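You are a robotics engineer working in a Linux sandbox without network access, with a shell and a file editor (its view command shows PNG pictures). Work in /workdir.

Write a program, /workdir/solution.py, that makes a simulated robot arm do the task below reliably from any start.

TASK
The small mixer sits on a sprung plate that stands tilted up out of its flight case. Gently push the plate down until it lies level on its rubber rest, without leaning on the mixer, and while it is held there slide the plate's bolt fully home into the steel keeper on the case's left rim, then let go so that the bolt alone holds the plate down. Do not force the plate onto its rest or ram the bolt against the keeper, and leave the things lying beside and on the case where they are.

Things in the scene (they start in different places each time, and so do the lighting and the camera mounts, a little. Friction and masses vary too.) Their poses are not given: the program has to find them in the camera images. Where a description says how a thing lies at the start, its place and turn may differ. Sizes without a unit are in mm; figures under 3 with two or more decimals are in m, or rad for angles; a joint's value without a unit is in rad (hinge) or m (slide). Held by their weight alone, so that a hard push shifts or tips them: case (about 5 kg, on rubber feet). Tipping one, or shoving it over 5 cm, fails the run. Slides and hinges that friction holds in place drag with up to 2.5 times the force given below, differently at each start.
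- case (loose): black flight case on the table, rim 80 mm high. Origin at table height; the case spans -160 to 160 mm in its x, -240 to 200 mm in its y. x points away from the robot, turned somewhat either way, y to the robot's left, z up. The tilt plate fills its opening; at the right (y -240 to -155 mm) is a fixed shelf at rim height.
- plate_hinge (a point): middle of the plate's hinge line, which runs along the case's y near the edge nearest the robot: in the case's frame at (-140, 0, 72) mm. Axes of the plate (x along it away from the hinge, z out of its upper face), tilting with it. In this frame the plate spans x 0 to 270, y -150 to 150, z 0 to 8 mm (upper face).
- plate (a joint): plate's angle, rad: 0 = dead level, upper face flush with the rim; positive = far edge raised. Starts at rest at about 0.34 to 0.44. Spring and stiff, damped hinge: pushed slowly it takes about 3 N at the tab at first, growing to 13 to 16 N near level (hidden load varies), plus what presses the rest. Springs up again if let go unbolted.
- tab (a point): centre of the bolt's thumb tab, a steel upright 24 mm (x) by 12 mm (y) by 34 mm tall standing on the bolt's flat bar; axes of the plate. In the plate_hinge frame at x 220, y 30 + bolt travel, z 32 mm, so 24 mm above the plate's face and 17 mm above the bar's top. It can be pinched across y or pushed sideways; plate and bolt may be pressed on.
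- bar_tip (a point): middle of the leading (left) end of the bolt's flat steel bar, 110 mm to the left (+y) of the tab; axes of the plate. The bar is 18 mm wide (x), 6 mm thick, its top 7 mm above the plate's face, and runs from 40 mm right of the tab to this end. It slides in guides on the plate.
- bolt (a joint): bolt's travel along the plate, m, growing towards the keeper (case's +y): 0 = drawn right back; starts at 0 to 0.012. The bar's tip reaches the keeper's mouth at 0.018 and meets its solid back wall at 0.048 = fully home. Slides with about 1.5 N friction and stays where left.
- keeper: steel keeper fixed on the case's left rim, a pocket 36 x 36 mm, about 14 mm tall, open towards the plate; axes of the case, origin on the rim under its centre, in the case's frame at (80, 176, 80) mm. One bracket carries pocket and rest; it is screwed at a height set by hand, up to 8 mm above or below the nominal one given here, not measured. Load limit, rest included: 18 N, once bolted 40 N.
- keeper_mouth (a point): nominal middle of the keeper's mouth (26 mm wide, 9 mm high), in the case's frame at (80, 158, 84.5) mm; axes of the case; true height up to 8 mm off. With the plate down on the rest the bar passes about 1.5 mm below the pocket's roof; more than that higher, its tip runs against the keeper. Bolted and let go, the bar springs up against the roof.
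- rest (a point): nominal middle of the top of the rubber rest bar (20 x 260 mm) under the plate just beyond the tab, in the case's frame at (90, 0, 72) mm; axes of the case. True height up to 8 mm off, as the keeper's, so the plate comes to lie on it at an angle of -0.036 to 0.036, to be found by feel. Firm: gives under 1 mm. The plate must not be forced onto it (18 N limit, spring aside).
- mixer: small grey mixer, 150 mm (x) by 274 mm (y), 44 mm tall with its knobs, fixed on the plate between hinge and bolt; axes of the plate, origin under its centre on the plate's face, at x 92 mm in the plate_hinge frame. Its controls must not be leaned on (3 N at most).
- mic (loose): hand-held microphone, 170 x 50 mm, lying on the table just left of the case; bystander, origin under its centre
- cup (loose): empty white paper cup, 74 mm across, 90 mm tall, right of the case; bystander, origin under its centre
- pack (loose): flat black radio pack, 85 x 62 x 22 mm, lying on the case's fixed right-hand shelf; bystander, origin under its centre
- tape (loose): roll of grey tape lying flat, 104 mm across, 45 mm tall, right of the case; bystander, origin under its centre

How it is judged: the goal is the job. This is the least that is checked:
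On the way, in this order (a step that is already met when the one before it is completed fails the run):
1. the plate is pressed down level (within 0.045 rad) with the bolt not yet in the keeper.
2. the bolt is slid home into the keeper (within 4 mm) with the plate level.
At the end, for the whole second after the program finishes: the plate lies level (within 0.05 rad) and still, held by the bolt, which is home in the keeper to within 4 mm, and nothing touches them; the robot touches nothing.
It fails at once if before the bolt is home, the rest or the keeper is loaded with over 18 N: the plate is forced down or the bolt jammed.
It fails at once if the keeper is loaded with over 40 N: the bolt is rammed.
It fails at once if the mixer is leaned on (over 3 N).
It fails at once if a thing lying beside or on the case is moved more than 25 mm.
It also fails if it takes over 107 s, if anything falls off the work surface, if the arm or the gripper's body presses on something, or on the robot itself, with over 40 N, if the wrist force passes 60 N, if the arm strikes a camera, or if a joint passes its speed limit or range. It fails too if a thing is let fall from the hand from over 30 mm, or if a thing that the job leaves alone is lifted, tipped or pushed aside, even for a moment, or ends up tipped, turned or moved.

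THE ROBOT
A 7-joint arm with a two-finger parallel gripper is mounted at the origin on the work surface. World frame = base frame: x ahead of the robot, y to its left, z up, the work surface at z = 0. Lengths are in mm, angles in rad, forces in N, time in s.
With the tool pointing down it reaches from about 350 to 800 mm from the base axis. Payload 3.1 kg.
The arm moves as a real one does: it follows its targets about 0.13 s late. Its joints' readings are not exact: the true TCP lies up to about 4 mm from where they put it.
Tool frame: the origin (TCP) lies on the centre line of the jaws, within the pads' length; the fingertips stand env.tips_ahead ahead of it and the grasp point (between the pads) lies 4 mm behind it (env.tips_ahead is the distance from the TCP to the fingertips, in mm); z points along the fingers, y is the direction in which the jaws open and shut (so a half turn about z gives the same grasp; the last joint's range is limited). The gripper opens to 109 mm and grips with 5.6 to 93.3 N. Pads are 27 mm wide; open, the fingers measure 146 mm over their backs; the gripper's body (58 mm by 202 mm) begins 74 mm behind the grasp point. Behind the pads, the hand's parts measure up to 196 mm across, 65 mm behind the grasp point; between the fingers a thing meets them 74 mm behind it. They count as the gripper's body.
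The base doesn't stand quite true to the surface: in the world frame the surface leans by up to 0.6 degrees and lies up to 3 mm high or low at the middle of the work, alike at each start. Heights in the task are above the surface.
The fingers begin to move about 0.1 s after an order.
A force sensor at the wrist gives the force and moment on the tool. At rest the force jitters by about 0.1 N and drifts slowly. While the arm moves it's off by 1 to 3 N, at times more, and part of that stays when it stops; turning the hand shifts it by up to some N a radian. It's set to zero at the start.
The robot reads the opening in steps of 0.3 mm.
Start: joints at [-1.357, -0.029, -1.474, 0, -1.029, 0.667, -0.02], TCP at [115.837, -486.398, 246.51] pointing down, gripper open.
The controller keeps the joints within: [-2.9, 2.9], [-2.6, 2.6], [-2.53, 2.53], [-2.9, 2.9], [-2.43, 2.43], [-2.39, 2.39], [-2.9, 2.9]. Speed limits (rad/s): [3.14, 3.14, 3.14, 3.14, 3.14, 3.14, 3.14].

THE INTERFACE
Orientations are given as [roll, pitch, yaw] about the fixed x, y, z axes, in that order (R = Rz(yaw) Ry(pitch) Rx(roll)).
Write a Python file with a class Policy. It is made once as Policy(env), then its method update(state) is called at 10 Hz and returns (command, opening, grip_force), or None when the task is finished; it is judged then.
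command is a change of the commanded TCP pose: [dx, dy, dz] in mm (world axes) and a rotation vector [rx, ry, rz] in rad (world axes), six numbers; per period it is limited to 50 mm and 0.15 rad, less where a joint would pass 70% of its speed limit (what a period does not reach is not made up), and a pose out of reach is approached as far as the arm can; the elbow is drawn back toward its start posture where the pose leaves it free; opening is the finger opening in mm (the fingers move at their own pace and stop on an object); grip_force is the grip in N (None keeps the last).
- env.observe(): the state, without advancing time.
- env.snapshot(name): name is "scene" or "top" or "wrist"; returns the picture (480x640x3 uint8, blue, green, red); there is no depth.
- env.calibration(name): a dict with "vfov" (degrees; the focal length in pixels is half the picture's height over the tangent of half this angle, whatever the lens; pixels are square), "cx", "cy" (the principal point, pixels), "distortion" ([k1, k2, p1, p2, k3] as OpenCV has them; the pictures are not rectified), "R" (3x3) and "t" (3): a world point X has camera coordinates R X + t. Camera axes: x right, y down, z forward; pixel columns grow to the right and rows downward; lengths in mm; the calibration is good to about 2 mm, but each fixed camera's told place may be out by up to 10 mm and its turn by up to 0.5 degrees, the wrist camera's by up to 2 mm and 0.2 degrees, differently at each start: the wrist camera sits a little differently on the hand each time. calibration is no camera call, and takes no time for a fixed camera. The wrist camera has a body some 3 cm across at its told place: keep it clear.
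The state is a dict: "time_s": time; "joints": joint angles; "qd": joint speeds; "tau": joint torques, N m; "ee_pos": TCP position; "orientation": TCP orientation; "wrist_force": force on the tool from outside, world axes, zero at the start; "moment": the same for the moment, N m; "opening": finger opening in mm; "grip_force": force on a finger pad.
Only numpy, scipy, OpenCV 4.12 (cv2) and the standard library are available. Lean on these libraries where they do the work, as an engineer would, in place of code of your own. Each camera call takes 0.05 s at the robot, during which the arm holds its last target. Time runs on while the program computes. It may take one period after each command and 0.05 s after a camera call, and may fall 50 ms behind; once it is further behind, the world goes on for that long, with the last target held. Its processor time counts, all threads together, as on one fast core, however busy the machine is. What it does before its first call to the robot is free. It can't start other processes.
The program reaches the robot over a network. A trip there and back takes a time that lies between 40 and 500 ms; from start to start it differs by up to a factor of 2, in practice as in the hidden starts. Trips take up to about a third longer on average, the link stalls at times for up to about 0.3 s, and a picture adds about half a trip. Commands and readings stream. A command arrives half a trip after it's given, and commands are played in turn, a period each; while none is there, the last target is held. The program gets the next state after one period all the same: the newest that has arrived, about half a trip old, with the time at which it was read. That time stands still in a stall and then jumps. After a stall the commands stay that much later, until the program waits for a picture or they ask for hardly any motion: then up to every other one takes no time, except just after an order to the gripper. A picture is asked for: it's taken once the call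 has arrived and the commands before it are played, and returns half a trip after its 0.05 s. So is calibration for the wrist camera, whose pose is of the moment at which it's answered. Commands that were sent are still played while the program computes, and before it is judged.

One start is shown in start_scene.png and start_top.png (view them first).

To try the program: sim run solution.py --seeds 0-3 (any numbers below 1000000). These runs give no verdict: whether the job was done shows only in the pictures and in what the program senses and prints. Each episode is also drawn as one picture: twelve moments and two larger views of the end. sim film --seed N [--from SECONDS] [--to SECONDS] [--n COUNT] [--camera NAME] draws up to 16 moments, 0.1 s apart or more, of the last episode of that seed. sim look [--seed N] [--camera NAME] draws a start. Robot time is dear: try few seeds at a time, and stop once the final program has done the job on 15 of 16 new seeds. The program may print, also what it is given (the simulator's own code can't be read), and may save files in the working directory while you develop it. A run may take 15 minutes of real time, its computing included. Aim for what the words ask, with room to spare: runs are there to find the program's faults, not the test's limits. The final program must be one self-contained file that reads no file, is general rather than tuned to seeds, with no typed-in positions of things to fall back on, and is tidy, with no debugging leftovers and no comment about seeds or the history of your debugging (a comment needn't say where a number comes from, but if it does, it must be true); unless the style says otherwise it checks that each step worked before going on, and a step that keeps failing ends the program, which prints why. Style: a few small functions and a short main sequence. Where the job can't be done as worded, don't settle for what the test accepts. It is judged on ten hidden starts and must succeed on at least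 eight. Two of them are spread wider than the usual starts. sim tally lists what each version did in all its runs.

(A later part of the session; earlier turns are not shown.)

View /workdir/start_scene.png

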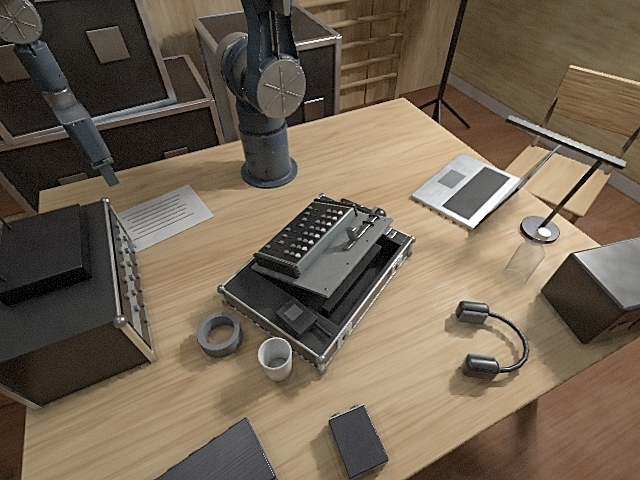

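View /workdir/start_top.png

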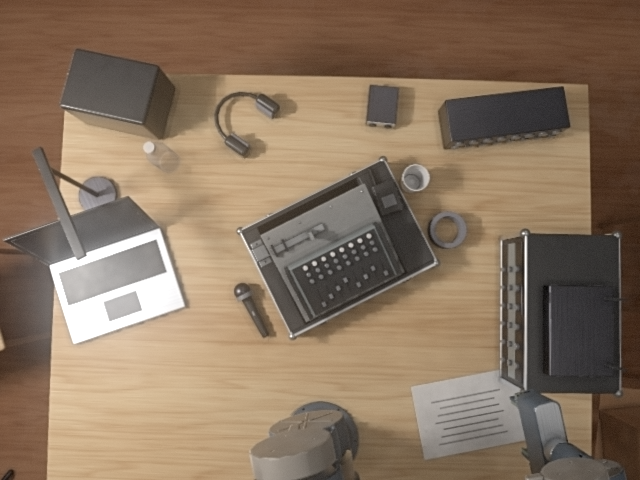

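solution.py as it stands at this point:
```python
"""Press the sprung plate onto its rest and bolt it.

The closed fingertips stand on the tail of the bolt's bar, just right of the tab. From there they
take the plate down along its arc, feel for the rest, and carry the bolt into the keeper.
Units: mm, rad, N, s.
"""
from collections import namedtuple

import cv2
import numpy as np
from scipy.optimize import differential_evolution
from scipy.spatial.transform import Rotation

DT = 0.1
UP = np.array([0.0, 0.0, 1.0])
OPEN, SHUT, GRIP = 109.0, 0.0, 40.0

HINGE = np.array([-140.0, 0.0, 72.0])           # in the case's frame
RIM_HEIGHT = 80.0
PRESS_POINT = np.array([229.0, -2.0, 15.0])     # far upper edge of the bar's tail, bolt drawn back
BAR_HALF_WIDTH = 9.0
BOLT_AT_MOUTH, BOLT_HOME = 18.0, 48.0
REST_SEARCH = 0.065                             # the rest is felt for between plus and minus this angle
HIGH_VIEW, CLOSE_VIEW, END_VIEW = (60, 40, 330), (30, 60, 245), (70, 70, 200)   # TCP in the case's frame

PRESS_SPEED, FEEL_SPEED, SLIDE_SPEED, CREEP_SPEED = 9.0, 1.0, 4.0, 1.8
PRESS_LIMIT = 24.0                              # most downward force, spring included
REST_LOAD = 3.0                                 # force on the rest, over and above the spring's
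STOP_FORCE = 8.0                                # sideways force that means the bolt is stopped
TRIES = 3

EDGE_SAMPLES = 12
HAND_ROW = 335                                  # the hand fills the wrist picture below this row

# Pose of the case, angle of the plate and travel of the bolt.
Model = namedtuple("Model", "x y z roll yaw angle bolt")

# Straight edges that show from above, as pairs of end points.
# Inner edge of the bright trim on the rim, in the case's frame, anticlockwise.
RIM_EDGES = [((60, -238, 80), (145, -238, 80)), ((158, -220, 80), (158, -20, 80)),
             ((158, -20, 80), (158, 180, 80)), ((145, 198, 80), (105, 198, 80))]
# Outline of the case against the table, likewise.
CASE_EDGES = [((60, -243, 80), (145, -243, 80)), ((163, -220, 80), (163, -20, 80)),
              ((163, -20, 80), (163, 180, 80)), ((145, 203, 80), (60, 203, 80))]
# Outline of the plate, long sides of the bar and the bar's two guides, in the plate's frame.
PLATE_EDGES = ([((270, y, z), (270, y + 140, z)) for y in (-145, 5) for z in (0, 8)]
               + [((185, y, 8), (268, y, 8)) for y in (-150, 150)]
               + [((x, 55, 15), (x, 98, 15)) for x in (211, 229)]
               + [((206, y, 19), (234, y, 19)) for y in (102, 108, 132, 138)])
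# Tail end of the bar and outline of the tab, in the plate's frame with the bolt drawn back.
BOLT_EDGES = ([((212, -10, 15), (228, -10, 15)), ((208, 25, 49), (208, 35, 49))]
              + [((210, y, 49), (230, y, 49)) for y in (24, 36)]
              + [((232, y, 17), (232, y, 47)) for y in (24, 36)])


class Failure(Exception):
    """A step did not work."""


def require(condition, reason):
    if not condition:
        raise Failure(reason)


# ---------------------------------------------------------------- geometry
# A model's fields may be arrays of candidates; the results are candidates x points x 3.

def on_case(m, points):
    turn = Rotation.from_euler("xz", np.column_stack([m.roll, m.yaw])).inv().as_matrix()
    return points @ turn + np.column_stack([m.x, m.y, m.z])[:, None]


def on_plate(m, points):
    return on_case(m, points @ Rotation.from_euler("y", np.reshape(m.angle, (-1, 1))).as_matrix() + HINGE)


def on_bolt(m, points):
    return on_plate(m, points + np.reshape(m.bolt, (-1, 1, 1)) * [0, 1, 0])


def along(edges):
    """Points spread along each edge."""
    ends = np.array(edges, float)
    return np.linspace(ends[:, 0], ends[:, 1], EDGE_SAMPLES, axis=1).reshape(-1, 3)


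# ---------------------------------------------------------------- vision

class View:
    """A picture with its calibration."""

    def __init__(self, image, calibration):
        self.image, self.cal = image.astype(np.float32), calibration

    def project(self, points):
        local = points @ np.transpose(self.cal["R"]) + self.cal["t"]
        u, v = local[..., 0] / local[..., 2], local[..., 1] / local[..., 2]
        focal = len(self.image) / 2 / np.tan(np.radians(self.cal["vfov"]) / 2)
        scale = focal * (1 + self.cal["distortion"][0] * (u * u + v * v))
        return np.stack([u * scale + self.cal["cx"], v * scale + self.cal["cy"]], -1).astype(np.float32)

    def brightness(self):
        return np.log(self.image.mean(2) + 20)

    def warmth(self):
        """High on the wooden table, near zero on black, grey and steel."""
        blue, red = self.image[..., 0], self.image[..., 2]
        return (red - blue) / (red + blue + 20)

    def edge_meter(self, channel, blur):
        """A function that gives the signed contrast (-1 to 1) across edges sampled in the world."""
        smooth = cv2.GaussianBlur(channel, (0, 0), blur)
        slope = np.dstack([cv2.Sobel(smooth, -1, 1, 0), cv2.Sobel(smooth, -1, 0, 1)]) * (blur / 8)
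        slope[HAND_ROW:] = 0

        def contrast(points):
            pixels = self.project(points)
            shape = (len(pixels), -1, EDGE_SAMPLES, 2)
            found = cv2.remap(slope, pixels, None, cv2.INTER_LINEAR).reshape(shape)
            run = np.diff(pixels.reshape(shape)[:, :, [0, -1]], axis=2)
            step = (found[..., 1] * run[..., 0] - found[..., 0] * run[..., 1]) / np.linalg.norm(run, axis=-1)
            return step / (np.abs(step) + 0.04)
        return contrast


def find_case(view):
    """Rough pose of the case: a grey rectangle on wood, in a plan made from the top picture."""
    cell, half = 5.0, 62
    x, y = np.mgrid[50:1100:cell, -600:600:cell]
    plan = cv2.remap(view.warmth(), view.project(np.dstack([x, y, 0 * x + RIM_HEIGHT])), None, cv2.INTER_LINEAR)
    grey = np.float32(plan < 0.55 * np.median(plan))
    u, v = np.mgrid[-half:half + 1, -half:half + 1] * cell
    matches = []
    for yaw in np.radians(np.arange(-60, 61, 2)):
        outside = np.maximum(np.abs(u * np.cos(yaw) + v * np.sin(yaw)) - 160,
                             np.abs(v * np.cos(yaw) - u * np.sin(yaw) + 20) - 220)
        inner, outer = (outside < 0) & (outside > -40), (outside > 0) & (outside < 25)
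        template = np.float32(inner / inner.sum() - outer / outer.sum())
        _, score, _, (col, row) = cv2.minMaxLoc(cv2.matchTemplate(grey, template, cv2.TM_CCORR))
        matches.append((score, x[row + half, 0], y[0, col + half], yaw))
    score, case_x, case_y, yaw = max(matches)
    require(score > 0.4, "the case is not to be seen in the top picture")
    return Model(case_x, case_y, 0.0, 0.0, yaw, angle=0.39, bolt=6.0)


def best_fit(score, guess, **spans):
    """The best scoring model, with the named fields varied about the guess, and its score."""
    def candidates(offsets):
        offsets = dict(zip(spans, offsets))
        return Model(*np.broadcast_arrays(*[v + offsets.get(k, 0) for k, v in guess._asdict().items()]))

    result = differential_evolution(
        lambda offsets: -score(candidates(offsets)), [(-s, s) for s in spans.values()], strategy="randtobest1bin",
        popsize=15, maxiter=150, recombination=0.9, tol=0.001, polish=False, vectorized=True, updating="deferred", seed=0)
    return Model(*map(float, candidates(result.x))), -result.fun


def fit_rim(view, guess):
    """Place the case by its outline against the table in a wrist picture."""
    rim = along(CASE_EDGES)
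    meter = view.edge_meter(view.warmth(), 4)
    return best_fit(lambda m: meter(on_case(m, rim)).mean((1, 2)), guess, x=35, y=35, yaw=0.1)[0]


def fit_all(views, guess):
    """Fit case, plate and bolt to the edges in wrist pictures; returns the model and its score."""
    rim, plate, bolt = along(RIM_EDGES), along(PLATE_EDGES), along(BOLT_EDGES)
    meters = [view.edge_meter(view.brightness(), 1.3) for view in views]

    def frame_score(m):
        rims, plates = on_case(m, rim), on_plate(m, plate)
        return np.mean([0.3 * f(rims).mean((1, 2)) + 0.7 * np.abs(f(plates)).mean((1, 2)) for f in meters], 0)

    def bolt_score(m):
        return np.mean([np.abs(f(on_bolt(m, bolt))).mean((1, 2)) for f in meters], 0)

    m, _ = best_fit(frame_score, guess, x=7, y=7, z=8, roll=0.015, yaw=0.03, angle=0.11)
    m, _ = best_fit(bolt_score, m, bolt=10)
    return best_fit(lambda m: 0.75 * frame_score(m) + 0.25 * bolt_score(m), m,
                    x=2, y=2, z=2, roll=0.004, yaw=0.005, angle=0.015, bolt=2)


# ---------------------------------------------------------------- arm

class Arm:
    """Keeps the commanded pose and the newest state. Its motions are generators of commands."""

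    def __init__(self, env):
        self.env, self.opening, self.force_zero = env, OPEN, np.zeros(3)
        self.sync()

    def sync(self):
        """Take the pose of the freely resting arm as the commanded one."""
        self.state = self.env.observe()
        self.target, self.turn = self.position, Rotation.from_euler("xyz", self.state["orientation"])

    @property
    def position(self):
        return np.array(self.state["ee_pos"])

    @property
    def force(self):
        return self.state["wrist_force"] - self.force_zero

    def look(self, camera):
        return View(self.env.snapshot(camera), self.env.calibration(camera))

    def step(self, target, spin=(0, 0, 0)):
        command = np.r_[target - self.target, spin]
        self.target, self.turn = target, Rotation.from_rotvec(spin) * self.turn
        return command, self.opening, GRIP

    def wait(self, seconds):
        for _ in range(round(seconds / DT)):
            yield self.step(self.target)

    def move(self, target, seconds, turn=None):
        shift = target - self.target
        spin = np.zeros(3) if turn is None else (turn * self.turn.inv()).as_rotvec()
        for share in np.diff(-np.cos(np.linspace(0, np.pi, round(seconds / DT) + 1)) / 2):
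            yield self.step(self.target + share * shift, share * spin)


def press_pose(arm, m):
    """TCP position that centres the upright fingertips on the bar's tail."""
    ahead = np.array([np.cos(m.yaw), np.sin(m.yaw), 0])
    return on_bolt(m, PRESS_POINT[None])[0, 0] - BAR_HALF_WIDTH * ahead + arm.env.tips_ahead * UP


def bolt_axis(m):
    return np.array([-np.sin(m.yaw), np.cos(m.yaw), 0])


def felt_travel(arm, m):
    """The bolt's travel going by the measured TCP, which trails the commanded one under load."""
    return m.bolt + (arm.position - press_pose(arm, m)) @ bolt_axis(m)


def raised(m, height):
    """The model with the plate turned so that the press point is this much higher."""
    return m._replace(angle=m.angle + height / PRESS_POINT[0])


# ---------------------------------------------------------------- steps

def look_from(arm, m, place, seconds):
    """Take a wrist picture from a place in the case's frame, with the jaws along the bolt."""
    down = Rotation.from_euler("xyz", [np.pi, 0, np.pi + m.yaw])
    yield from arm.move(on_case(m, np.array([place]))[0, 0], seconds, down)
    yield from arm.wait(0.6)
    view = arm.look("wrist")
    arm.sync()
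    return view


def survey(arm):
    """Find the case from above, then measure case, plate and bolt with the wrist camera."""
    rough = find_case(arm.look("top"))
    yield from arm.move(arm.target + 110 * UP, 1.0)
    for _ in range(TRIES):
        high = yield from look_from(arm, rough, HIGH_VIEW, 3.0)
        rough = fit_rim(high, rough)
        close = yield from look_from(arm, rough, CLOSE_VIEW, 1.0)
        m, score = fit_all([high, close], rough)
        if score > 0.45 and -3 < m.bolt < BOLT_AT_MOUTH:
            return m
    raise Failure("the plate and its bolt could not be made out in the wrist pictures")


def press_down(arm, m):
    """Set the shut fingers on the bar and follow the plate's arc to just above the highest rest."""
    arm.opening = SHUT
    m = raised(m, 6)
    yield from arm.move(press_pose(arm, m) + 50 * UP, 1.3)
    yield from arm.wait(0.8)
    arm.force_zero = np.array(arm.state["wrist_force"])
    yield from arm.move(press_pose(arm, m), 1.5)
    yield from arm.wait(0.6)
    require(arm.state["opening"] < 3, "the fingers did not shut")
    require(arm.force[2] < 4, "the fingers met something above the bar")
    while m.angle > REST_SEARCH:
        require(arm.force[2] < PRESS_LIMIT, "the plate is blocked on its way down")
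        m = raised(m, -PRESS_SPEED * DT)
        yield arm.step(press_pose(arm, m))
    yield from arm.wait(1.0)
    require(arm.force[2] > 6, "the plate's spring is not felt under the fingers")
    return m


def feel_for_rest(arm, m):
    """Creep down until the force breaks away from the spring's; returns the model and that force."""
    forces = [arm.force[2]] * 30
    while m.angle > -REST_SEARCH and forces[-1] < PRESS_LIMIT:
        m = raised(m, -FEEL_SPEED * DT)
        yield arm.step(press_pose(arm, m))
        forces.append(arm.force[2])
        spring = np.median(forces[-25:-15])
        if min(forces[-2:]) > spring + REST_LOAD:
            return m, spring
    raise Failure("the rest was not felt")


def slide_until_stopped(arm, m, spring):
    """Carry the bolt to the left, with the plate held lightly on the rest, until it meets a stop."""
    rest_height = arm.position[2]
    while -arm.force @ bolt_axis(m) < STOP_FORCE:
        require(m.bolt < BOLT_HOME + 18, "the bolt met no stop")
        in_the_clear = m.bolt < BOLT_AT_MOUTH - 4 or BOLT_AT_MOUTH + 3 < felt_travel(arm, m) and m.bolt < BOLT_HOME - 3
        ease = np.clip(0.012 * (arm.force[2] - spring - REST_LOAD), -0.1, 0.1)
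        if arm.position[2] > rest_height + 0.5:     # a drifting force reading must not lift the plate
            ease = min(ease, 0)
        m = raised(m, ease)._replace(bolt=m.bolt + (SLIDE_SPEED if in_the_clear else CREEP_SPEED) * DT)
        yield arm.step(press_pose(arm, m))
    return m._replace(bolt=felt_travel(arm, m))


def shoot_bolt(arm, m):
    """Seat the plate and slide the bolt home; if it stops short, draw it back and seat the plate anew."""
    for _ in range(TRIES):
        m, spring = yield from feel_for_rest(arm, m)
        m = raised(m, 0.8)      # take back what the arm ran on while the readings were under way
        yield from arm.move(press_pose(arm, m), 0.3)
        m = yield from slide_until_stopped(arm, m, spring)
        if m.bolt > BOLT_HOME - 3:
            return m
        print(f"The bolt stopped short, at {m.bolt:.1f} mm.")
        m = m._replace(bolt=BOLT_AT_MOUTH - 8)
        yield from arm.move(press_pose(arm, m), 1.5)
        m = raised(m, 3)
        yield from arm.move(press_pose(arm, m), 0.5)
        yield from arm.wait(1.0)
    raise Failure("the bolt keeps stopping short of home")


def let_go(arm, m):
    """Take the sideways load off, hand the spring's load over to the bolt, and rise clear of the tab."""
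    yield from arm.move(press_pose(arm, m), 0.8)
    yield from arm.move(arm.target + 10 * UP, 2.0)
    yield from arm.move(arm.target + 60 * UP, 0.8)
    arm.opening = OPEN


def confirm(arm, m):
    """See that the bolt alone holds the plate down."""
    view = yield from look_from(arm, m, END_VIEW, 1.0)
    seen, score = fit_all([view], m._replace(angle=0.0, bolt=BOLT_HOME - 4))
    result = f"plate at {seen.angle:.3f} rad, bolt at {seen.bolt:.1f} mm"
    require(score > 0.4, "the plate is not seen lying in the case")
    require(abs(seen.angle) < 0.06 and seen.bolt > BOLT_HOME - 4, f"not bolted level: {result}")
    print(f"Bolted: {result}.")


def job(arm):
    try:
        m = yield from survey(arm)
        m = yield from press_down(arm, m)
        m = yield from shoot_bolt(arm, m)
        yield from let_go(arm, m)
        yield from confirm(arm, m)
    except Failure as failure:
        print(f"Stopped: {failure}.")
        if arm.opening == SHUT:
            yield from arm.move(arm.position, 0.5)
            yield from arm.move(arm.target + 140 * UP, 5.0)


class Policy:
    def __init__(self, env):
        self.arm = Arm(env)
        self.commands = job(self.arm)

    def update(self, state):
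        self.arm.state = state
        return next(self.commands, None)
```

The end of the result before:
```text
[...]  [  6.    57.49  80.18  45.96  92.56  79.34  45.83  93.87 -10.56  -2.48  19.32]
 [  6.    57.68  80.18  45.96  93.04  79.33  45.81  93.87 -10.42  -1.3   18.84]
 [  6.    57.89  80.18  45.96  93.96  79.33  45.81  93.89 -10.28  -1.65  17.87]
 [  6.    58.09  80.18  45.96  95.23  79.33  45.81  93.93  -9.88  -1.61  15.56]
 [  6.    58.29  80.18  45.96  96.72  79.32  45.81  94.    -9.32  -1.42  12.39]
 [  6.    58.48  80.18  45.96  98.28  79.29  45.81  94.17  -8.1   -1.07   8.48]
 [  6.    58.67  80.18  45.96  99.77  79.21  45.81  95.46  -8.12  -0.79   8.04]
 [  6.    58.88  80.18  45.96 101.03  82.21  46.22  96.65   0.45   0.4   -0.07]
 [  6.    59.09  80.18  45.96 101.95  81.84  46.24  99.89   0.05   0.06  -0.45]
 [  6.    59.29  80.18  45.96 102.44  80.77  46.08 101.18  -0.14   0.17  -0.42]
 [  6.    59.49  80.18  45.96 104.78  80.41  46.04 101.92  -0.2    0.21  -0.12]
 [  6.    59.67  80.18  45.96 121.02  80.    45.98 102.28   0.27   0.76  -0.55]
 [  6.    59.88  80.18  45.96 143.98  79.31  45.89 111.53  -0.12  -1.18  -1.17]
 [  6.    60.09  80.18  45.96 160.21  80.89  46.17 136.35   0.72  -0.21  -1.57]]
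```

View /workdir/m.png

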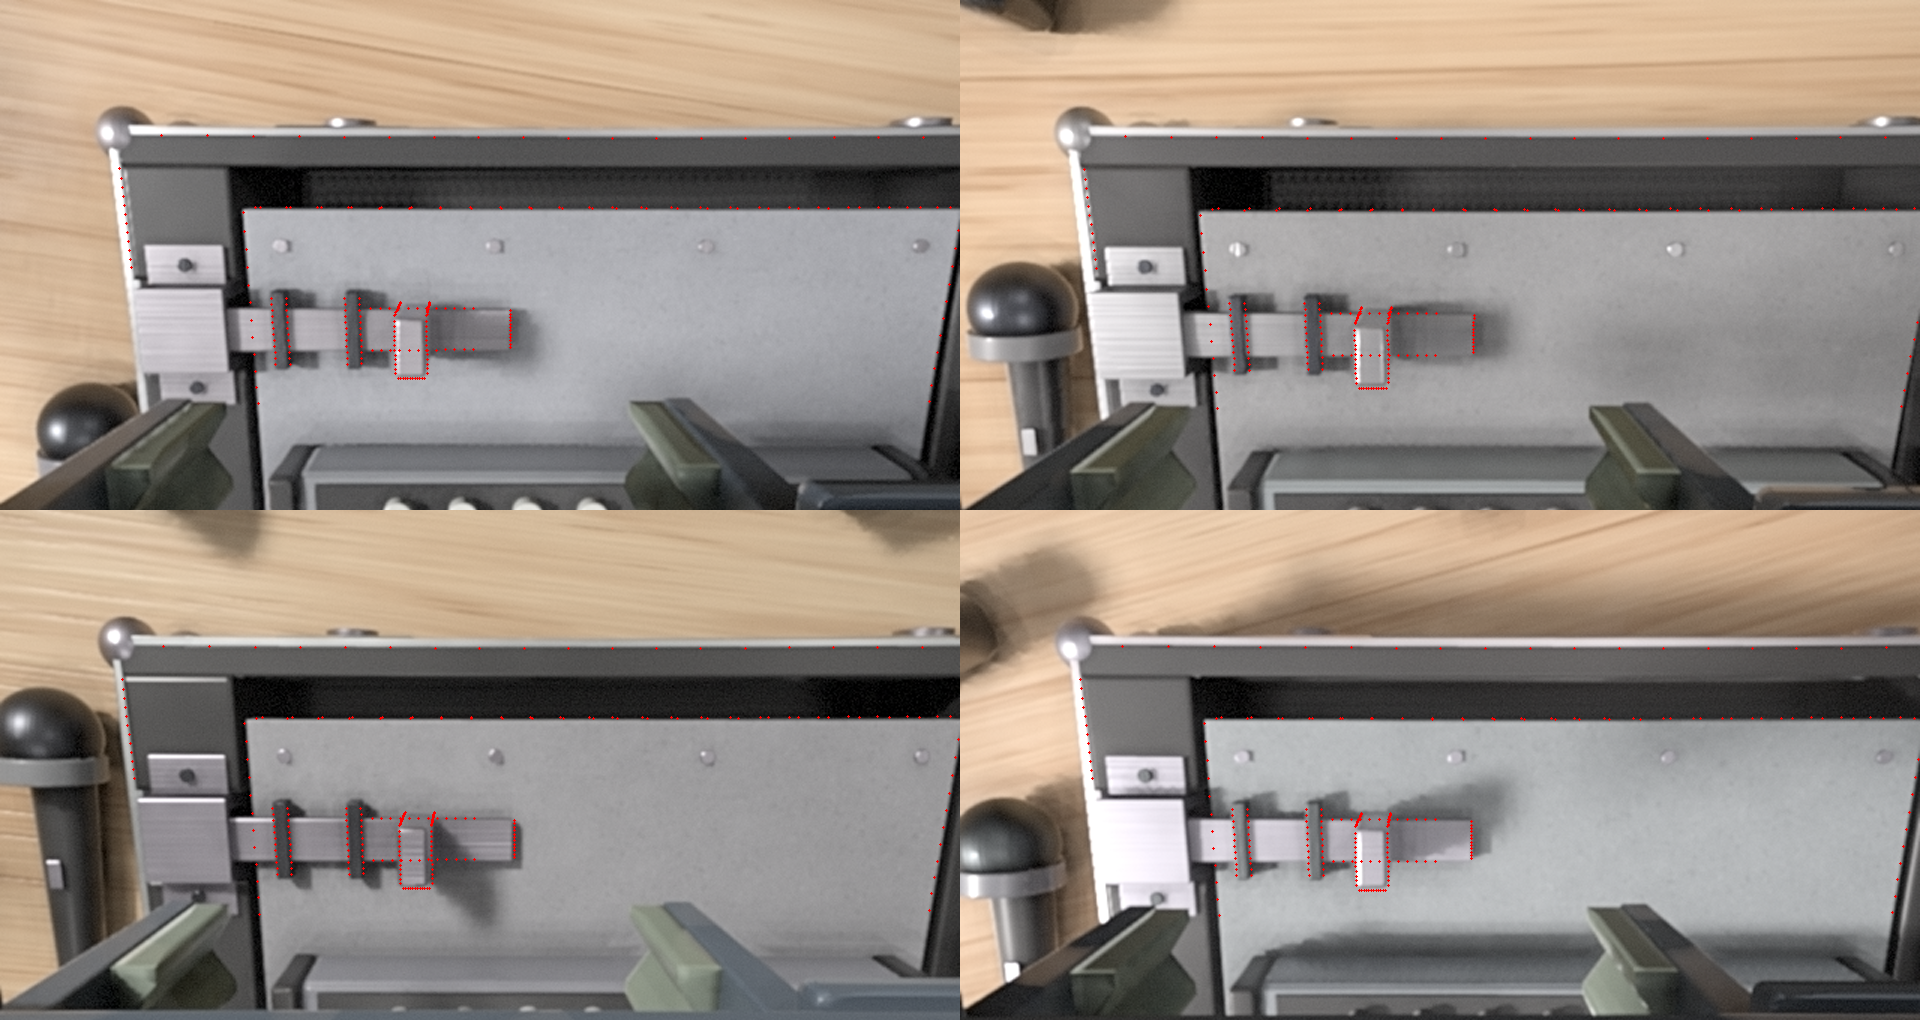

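```bash
cd /workdir; cat > v4.py <<'E'
import solution as S,pickle,glob,numpy as np
from solution import *
np.set_printoptions(precision=3,suppress=True,linewidth=200)
base=S.PLATE_EDGES[:-4]
R=[pickle.load(open(f,'rb')) for f in sorted(glob.glob('d/r_*'))]
for z in (18,19,21,23):
  for dy in (-1,0):
    S.PLATE_EDGES=base+[((206,y+dy,z),(234,y+dy,z)) for y in (102,108,132,138)]
    o=[];e=[]
    for D,L,m,M in R:
        r,s=fit_all([View(*d) for d in D[1:3]],Model(*m)._replace(roll=0,z=0)); o.append([r.z,r.roll,r.bolt,s])
        r,s=fit_all([View(*D[-1])],r._replace(angle=0,bolt=44,roll=0)); e.append([r.z,r.roll,r.bolt,s])
    print(z,dy,np.mean(o,0),np.mean(e,0))
E
python3 v4.py
for s in $(seq 100 135); do sim look --seed $s --camera top; done | sed 's/picture: //' > looks.txt
cat > v5.py <<'E'
import pickle
from solution import *
import solution as S
S.require=lambda c,r:None
c=pickle.load(open('d/p0.pkl','rb'))['top'][1]; I=[]
for f in open('looks.txt').read().split():
    im=cv2.imread(f); v=View(im,c); m=find_case(v); print(int(m.x),int(m.y),round(m.yaw,2),end=' | ')
    cv2.polylines(im,[v.project(on_case(m,np.array([[160,200,80],[160,-240,80],[-160,-240,80],[-160,200,80]]))[0]).round().astype(np.int32)],True,(0,255,0)); I.append(im[110:370,170:490])
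cv2.imwrite('m.png',np.vstack([np.hstack(I[k:k+6]) for k in range(0,36,6)]))
E
python3 v5.py
```

View /workdir/m.png

```text
18 -1 [-0.31   0.002  5.654  0.639] [-0.874  0.006 47.549  0.629]
18 0 [0.068 0.009 6.913 0.64 ] [-0.436  0.011 48.177  0.629]
19 -1 [-0.298  0.004  5.993  0.641] [-0.122  0.007 47.407  0.631]
19 0 [-0.027  0.01   7.085  0.641] [-0.18   0.012 48.335  0.629]
21 -1 [-0.211  0.007  6.598  0.642] [-1.528  0.015 48.183  0.631]
21 0 [0.002 0.013 7.651 0.639] [ 0.11   0.018 49.137  0.63 ]
23 -1 [-0.092  0.011  7.338  0.638] [-1.091  0.015 48.446  0.63 ]
23 0 [0.127 0.016 8.305 0.631] [ 0.897  0.019 49.4    0.627]
565 15 -0.1 | 580 -115 -0.42 | 520 40 -0.28 | 575 -85 0.63 | 550 -95 -0.38 | 575 65 0.1 | 545 -65 0.28 | 545 -105 0.0 | 580 -120 0.14 | 480 115 0.0 | 600 60 0.38 | 500 -75 -0.1 | 565 -15 0.1 | 515 -90 -0.1 | 550 -35 0.52 | 575 -75 0.1 | 585 0 0.0 | 540 5 -0.21 | 560 -30 -0.21 | 560 -15 -0.14 | 585 -105 0.38 | 585 20 0.49 | 570 -5 -0.07 | 525 -130 -0.45 | 605 30 0.49 | 605 -75 0.14 | 545 75 0.38 | 515 -90 0.38 | 560 5 0.45 | 570 -75 0.0 | 565 -145 -0.28 | 535 5 -0.28 | 540 5 0.24 | 570 -70 0.42 | 565 -105 -0.17 | 570 -105 -0.14 |
```

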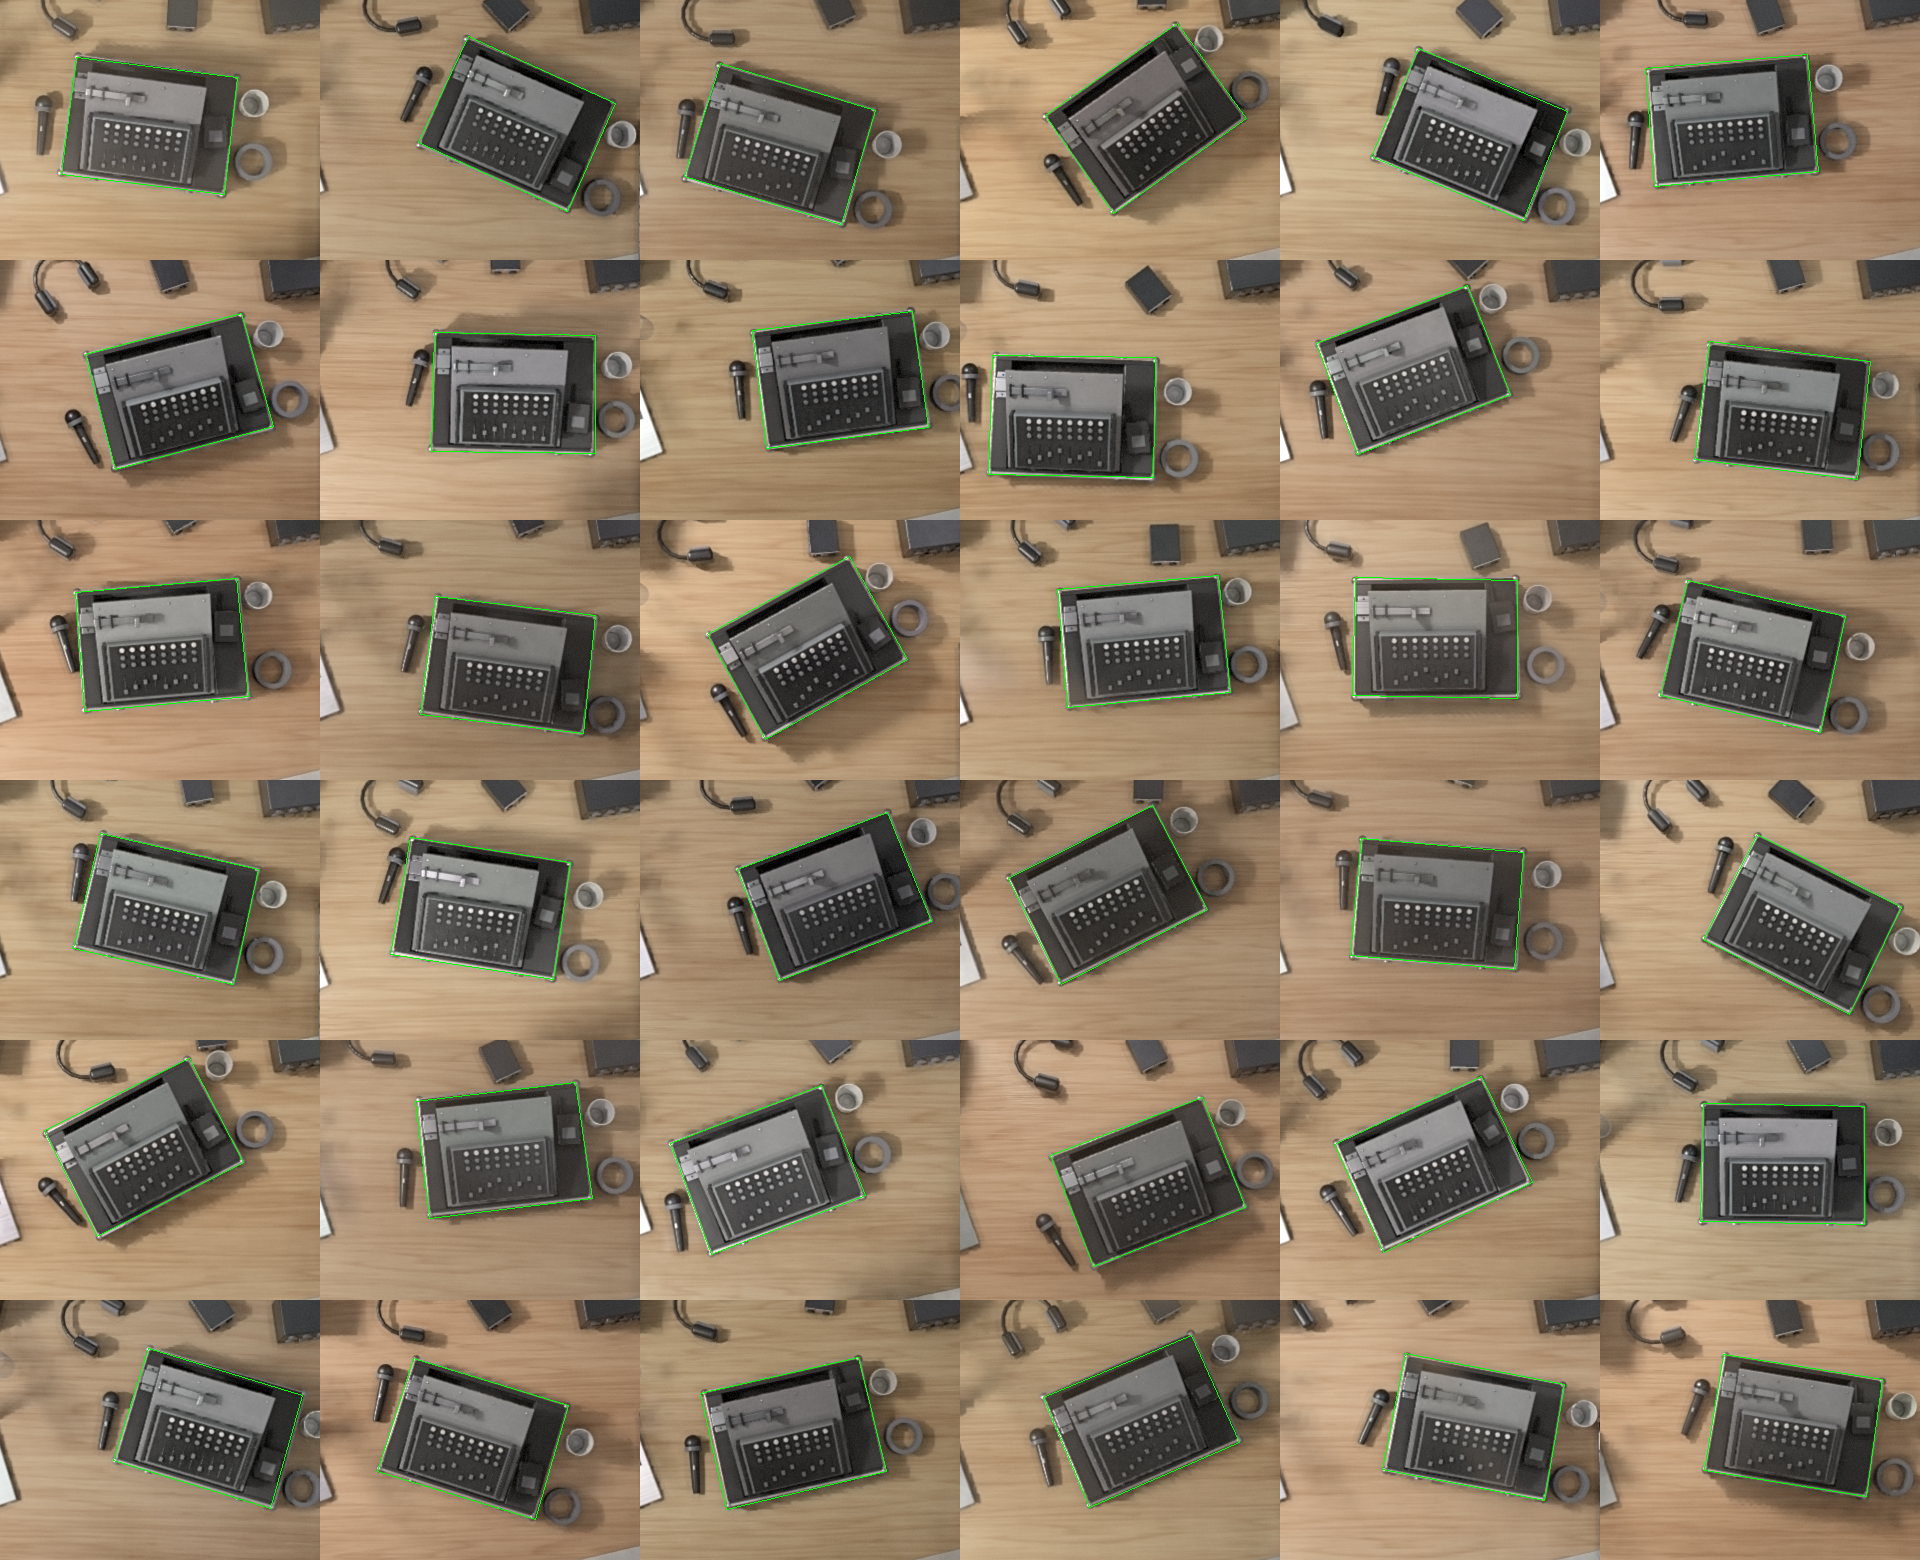

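```bash
cd /workdir; python3 - <<'E'
s=open('solution.py').read()
def rep(a,b):
    global s
    assert s.count(a)==1,a
    s=s.replace(a,b)
rep("(102, 108, 132, 138)","(101, 107, 131, 137)")
rep("REST_SEARCH = 0.065                             # the rest is felt for between plus and minus this angle",
    "FEEL_FROM, FEEL_TO = 0.065, -0.09               # plate angles between which the rest is felt for")
rep("HIGH_VIEW, CLOSE_VIEW, END_VIEW = (60, 40, 330), (30, 60, 245), (70, 70, 200)   # TCP","HIGH_VIEW, CLOSE_VIEW = (60, 40, 330), (30, 60, 245)    # TCP")
rep("m.angle > REST_SEARCH","m.angle > FEEL_FROM"); rep("m.angle > -REST_SEARCH","m.angle > FEEL_TO")
rep("END_VIEW, 1.0","HIGH_VIEW, 1.5")
rep('''    return m._replace(angle=m.angle + height / PRESS_POINT[0])
''','''    return m._replace(angle=m.angle + height / PRESS_POINT[0])


def relieved(m, force):
    """The model shifted a little with the force along the plate, so that the hand does not shove the case."""
    outward = np.diff(on_plate(m, np.array([[0, 0, 0], [1, 0, 0]]))[0], axis=0)[0]
    dx, dy, dz = np.clip(0.008 * force @ outward, -0.05, 0.05) * outward
    return m._replace(x=m.x + dx, y=m.y + dy, z=m.z + dz)
''')
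rep("m = raised(m, -PRESS_SPEED * DT)","m = raised(relieved(m, arm.force), -PRESS_SPEED * DT)")
rep("m = raised(m, -FEEL_SPEED * DT)","m = raised(relieved(m, arm.force), -FEEL_SPEED * DT)")
rep("if m.bolt > BOLT_HOME - 3:\n            return","if m.bolt > BOLT_HOME - 4:\n            return")
rep('''        in_the_clear = m.bolt < BOLT_AT_MOUTH - 4 or BOLT_AT_MOUTH + 3 < felt_travel(arm, m) and m.bolt < BOLT_HOME - 3
''','''        near_mouth = m.bolt > BOLT_AT_MOUTH - 4 and felt_travel(arm, m) < BOLT_AT_MOUTH + 3
        speed = CREEP_SPEED if near_mouth or m.bolt > BOLT_HOME - 3 else SLIDE_SPEED
''')
rep("(SLIDE_SPEED if in_the_clear else CREEP_SPEED) * DT","speed * DT")
open('solution.py','w').write(s)
E
cat solution.py dbg_tail.py > dbg.py; sed -i 's/^_P=Policy/_P=Policy/' dbg.py
cp dbg.py inj.py; cat >> inj.py <<'E'
_ff=feel_for_rest; _n=[0]
def feel_for_rest(arm,m):
    _n[0]+=1
    m,sp=yield from _ff(arm,m)
    if _n[0]==1:
        m=raised(m,5); yield from arm.move(press_pose(arm,m),1); yield from arm.wait(1.5); sp=arm.force[2]-REST_LOAD
    return m,sp
E
for s in 103 109; do sim run dbg.py --seeds $s; done; sim run inj.py --seeds 123
```

```text
seed 103: ran (72.22 s, 0.38 s of it while the program computed)
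  peaks (forces smoothed over 0.04 s; joint_speed as a share of its limit): {'wrist_N': 21.4, 'joint_speed': 0.26}
  printed:
    fit [565.012, -81.115, -0.907, 0.008, 0.607, 0.429, 4.334] 0.561 d [-0.075, -0.63, -0.907, 0.001]
    rest -0.04 spring 15.5
    stop 48.6
    fit [565.487, -82.048, 1.833, 0.011, 0.61, -0.014, 47.432] 0.666 d [3.328, 1.045, 3.023, 0.004]
    Bolted: plate at -0.014 rad, bolt at 47.4 mm.
    d/r_565_-81.pkl
    0 t 6.9 min [-2.4 -2.1 -4.5] max [1.7 3.1 2.7]
    1 t 22.8 min [-4.  -1.2 -1.5] max [ 0.8  1.8 12. ]
    3 t 46.4 min [-3.8 -0.3 11.4] max [ 0.   1.8 19.9]
    5 t 64.5 min [-5.1 -8.8 16.8] max [-1.2  1.5 21.4]
    6 t 68.0 min [-5.7 -9.7 -1.2] max [ 1.8  0.5 19.1]
    lag 0.29
seed 103 drawn, picture: /workdir/pics/film_10_103.png
1 run
seed 109: ran (70.67 s, 0.36 s of it while the program computed)
  peaks (forces smoothed over 0.04 s; joint_speed as a share of its limit): {'wrist_N': 21.86, 'joint_speed': 0.34}
  printed:
    fit [504.658, 117.493, -0.006, 0.0, -0.053, 0.399, 1.688] 0.63 d [0.182, -1.043, -0.006, 0.003]
    rest -0.0379 spring 15.4
    stop 48.1
    fit [505.329, 117.663, 2.117, -0.005, -0.054, -0.021, 46.851] 0.751 d [6.257, -0.126, 2.53, -0.001]
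    Bolted: plate at -0.021 rad, bolt at 46.9 mm.
    d/r_504_117.pkl
    0 t 7.2 min [-2.7 -2.7 -3.5] max [3.  1.5 3.1]
    1 t 22.3 min [-4.8 -1.5 -1.1] max [ 1.4  0.9 11.8]
    3 t 45.8 min [-4.6 -2.3 11.3] max [-0.8 -0.6 19.9]
    5 t 62.9 min [-2.  -8.3 18.1] max [-0.6 -1.7 20.2]
    6 t 66.5 min [-1.5 -9.3 -1.7] max [ 3.   0.1 20.3]
    lag 0.33
seed 109 drawn, picture: /workdir/pics/film_11_109.png
1 run
seed 123: ran (78.4 s, 0.26 s of it while the program computed)
  peaks (forces smoothed over 0.04 s; joint_speed as a share of its limit): {'wrist_N': 19.24, 'joint_speed': 0.23}
  printed:
    fit [544.498, -120.903, 0.88, 0.003, -0.464, 0.356, 11.54] 0.645 d [-0.253, -0.33, 0.88, 0.003]
    rest -0.0029 spring 14.3
    stop 18.5
    The bolt stopped short, at 18.5 mm.
    rest 0.021 spring 8.3
    stop 18.3
    The bolt stopped short, at 18.3 mm.
    rest 0.0269 spring 8.2
    stop 18.3
    The bolt stopped short, at 18.3 mm.
    Stopped: the bolt keeps stopping short of home.
    d/r_544_-120.pkl
    0 t 6.9 min [-2.7 -4.3 -3.6] max [1.5 2.5 2.9]
    1 t 21.0 min [-4.5 -3.3 -0.7] max [ 0.6  0.8 12.5]
    3 t 62.9 min [-4.1 -3.5  8. ] max [ 0.3  2.4 19.3]
    5 t 76.8 min [-5.4 -9.2 -1. ] max [ 0.9  2.7 13.9]
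    lag 0.44
seed 123 drawn, picture: /workdir/pics/film_12_123.png
1 run
```

```bash
cd /workdir; python3 - <<'E'
import pickle,numpy as np
from scipy.spatial.transform import Rotation
np.set_printoptions(precision=2,suppress=True,linewidth=200,threshold=100000)
def ld(f):
    D,L,m,M=pickle.load(open(f,'rb')); R=Rotation.from_euler('z',-m[4])
    return np.c_[L[:,:2],R.apply(L[:,2:5]-m[:3]),R.apply(L[:,5:8]-m[:3]),R.apply(L[:,8:11])]
A=ld('d/r_544_-120.pkl'); print(A[(A[:,1]>35)&(A[:,1]<56)][::4])
A=ld('d/r_504_117.pkl'); print(A[A[:,1]>11][::20])
E
```

```text
[[  3.    35.06  76.36   9.27  95.38  79.88   9.16  98.35  -1.62  -3.06  14.64]
 [  3.    35.46  76.33   9.27  94.98  79.91   9.17  97.98  -1.64  -3.05  14.64]
 [  3.    35.85  76.3    9.27  94.58  79.93   9.19  97.87  -1.82  -2.93  16.07]
 [  3.    36.27  76.26   9.27  94.18  79.94   9.22  97.82  -2.47  -2.9   17.83]
 [  3.    36.66  76.17   9.27  95.11  79.95   9.24  97.79  -2.67  -2.98  19.2 ]
 [  3.    37.07  75.95   9.26  98.05  79.95   9.24  97.8   -2.78  -3.    18.62]
 [  3.    37.45  75.88   9.26  99.08  79.86   9.23  98.08   0.29  -2.13   9.  ]
 [  3.    37.85  75.88   9.26  99.08  79.82   9.23  98.57   0.28  -2.06   9.06]
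 [  3.    38.24  75.88   9.26  99.08  79.82   9.23  98.57   0.02  -1.97   8.93]
 [  3.    38.64  75.88   9.26  99.08  79.82   9.23  98.57   0.11  -1.98   9.07]
 [  3.    39.06  75.82   9.26  99.67  79.82   9.23  98.57   0.1   -1.91   9.12]
 [  5.    39.45  75.81  10.46  99.87  79.75   9.23  99.33   0.35  -1.85   8.71]
 [  5.    39.86  75.81  12.06  99.85  79.7    9.57  99.8   -0.07  -2.66   8.62]
 [  5.    40.23  75.81  12.78  99.83  79.65  10.9  100.29  -0.56  -2.92   8.76]
 [  5.    40.66  75.81  13.5   99.81  79.63  11.66 100.49  -0.45  -2.7    8.86]
 [  5.    41.05  75.81  14.22  99.81  79.63  12.36 100.49  -0.23  -3.04   8.98]
 [  5.    41.47  75.81  14.94  99.81  79.63  13.1  100.49   0.06  -3.36   8.79]
 [  5.    41.87  75.81  15.66  99.81  79.63  13.81 100.49   0.14  -3.06   8.81]
 [  5.    42.25  75.82  16.38  99.8   79.62  14.49 100.49   0.17  -3.37   8.86]
 [  5.    42.66  75.82  17.1   99.8   79.62  15.22 100.48   0.02  -2.95   8.74]
 [  5.    43.06  75.82  17.82  99.79  79.62  15.84 100.49   0.23  -3.4    9.03]
 [  5.    43.47  75.82  18.54  99.79  79.61  15.95 100.49   0.54  -4.91   9.21]
 [  5.    43.86  75.82  19.26  99.79  79.61  16.06 100.5    0.46  -6.11   9.39]
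 [  5.    44.24  75.82  19.98  99.79  79.6   16.17 100.5    0.57  -7.79   9.71]
 [  5.    44.66  75.82  18.97  99.79  79.59  16.28 100.51   0.58  -8.91   9.9 ]
 [  5.    45.06  75.82  14.59  99.78  79.64  16.19 100.49  -0.01  -5.34  10.21]
 [  5.    45.46  75.82   9.78  99.76  79.68  14.56 100.45  -0.49   2.42   9.83]
 [  5.    45.84  75.82   7.72  99.76  79.69  10.38 100.46  -1.04   2.62   9.78]
 [  5.    46.26  75.56   7.71 102.46  79.66   9.1  100.53  -0.56   2.2    7.99]
 [  5.    46.65  75.53   7.71 102.75  79.47   9.06 102.3   -0.63   2.17   8.28]
 [  5.    47.07  75.53   7.71 102.75  79.47   9.06 102.33  -0.52   2.08   8.36]
 [  3.    47.44  75.54   7.71 102.65  79.47   9.06 102.33  -0.43   2.2    8.24]
 [  3.    47.86  75.58   7.71 102.25  79.47   9.06 102.33  -0.48   2.01   8.15]
 [  3.    48.26  75.61   7.71 101.85  79.47   9.06 102.33  -0.33   2.13   8.39]
 [  3.    48.65  75.64   7.71 101.45  79.46   9.06 102.33  -0.61   2.02   8.32]
 [  3.    49.03  75.67   7.71 101.05  79.47   9.06 102.33  -0.37   2.06   8.12]
 [  3.    49.46  75.7    7.71 100.65  79.46   9.06 102.33  -0.25   2.26   8.17]
 [  3.    49.86  75.73   7.72 100.25  79.47   9.06 102.31  -0.61   2.06   8.95]
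 [  3.    50.23  75.75   7.72  99.86  79.48   9.07 102.28  -0.91   2.21  10.57]
 [  3.    50.66  75.74   7.72  99.75  79.5    9.07 102.24  -1.45   1.84  12.12]
 [  5.    51.05  75.69   8.52 100.39  79.51   9.07 102.22  -1.62   1.97  12.98]
 [  5.    51.45  75.68  10.12 100.47  79.49   9.08 102.22  -1.73   1.86  12.89]
 [  5.    51.86  75.67  11.72 100.56  79.47   9.26 102.15  -0.89  -3.24  13.53]
 [  5.    52.24  75.66  12.43 100.66  79.47  10.54 102.15  -0.79  -3.13  13.13]
 [  5.    52.66  75.66  13.15 100.73  79.47  11.28 102.16  -0.92  -3.06  12.5 ]
 [  5.    53.06  75.65  13.87 100.79  79.47  12.   102.17  -0.62  -3.44  12.52]
 [  5.    53.44  75.65  14.59 100.84  79.46  12.68 102.17  -0.67  -3.07  12.27]
 [  5.    53.86  75.64  15.31 100.88  79.46  13.43 102.18  -0.55  -2.99  11.9 ]
 [  5.    54.26  75.64  16.03 100.9   79.46  14.15 102.17  -0.54  -3.44  11.77]
 [  5.    54.66  75.64  16.75 100.92  79.46  14.87 102.18  -0.42  -3.01  11.86]
 [  5.    55.07  75.64  17.47 100.94  79.46  15.61 102.17  -0.42  -3.14  11.5 ]
 [  5.    55.47  75.64  18.19 100.96  79.45  15.86 102.18  -0.1   -4.54  11.83]
 [  5.    55.86  75.64  18.91 100.98  79.44  15.93 102.19  -0.23  -6.05  11.87]]
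[[  1.    11.07  53.45  -0.35 196.35  52.73  -0.51 216.21   0.88   0.24  -0.6 ]
 [  1.    13.11  57.54  -0.35 180.04  55.53  -0.5  182.11  -0.7   -0.28   1.68]
 [  1.    15.11  64.54  -0.35 163.43  63.16  -0.47 166.28  -4.47  -0.62   4.05]
 [  1.    17.09  70.06  -0.34 146.29  69.37  -0.42 149.5   -4.17  -0.61   6.23]
 [  1.    19.09  74.18  -0.34 128.75  74.06  -0.4  132.43  -4.06  -0.86   8.85]
 [  1.    21.11  76.82  -0.34 110.94  77.26  -0.38 116.22  -4.12  -1.42  11.32]
 [  3.    23.1   76.87  -0.34 108.34  78.21  -0.38 109.82  -4.31  -1.3   11.41]
 [  3.    25.07  76.58  -0.33 106.32  78.41  -0.38 108.03  -3.45  -1.38  12.19]
 [  3.    27.11  76.35  -0.33 104.31  78.63  -0.38 106.15  -3.24  -1.41  12.51]
 [  3.    29.11  76.14  -0.33 102.3   78.82  -0.38 104.3   -2.85  -1.44  12.64]
 [  3.    31.1   75.94  -0.33 100.29  79.    -0.38 102.45  -2.47  -1.79  12.97]
 [  3.    33.12  75.76  -0.33  98.29  79.18  -0.37 100.58  -2.36  -1.37  13.32]
 [  3.    35.11  75.62  -0.33  96.28  79.34  -0.38  98.73  -1.69  -1.27  13.61]
 [  3.    37.08  75.48  -0.33  94.28  79.49  -0.37  96.91  -1.71  -1.43  13.88]
 [  3.    39.1   75.33  -0.33  92.28  79.64  -0.37  95.06  -1.48  -1.54  14.58]
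 [  3.    41.12  75.18  -0.33  90.29  79.76  -0.36  93.17  -1.37  -1.81  14.68]
 [  3.    43.11  75.04  -0.33  88.29  79.87  -0.36  91.27  -0.81  -1.95  15.36]
 [  3.    45.1   74.87  -0.33  86.29  79.95  -0.36  89.63  -1.33  -2.15  17.06]
 [  5.    47.1   74.78   4.87  86.94  79.95   2.54  89.55  -1.74  -2.17  20.12]
 [  5.    49.11  74.77  12.43  87.18  79.91  10.57  89.57  -1.53  -2.43  18.93]
 [  5.    51.12  74.77  16.03  87.26  79.9   14.53  89.58  -1.45  -2.17  18.69]
 [  5.    53.11  74.77  19.63  87.27  79.89  18.1   89.58  -1.8   -2.1   18.43]
 [  5.    55.11  74.77  26.53  87.29  79.87  24.24  89.58  -1.28  -2.42  18.84]
 [  5.    57.1   74.77  34.53  87.32  79.85  31.9   89.59  -1.32  -2.5   18.57]
 [  5.    59.1   74.77  42.53  87.34  79.83  39.96  89.59  -1.5   -2.19  18.66]
 [  5.    61.1   74.77  46.57  87.37  79.82  45.25  89.59  -1.42  -2.22  18.18]
 [  6.    63.12  74.76  49.26  87.46  79.78  46.07  89.61  -0.17  -8.88  19.34]
 [  6.    65.12  74.76  46.05  95.4   79.67  45.89  91.4    1.47  -0.54   4.6 ]
 [  7.    67.11  67.73  43.93 216.93  72.04  45.21 167.33  -0.5   -0.29  -0.26]]
```

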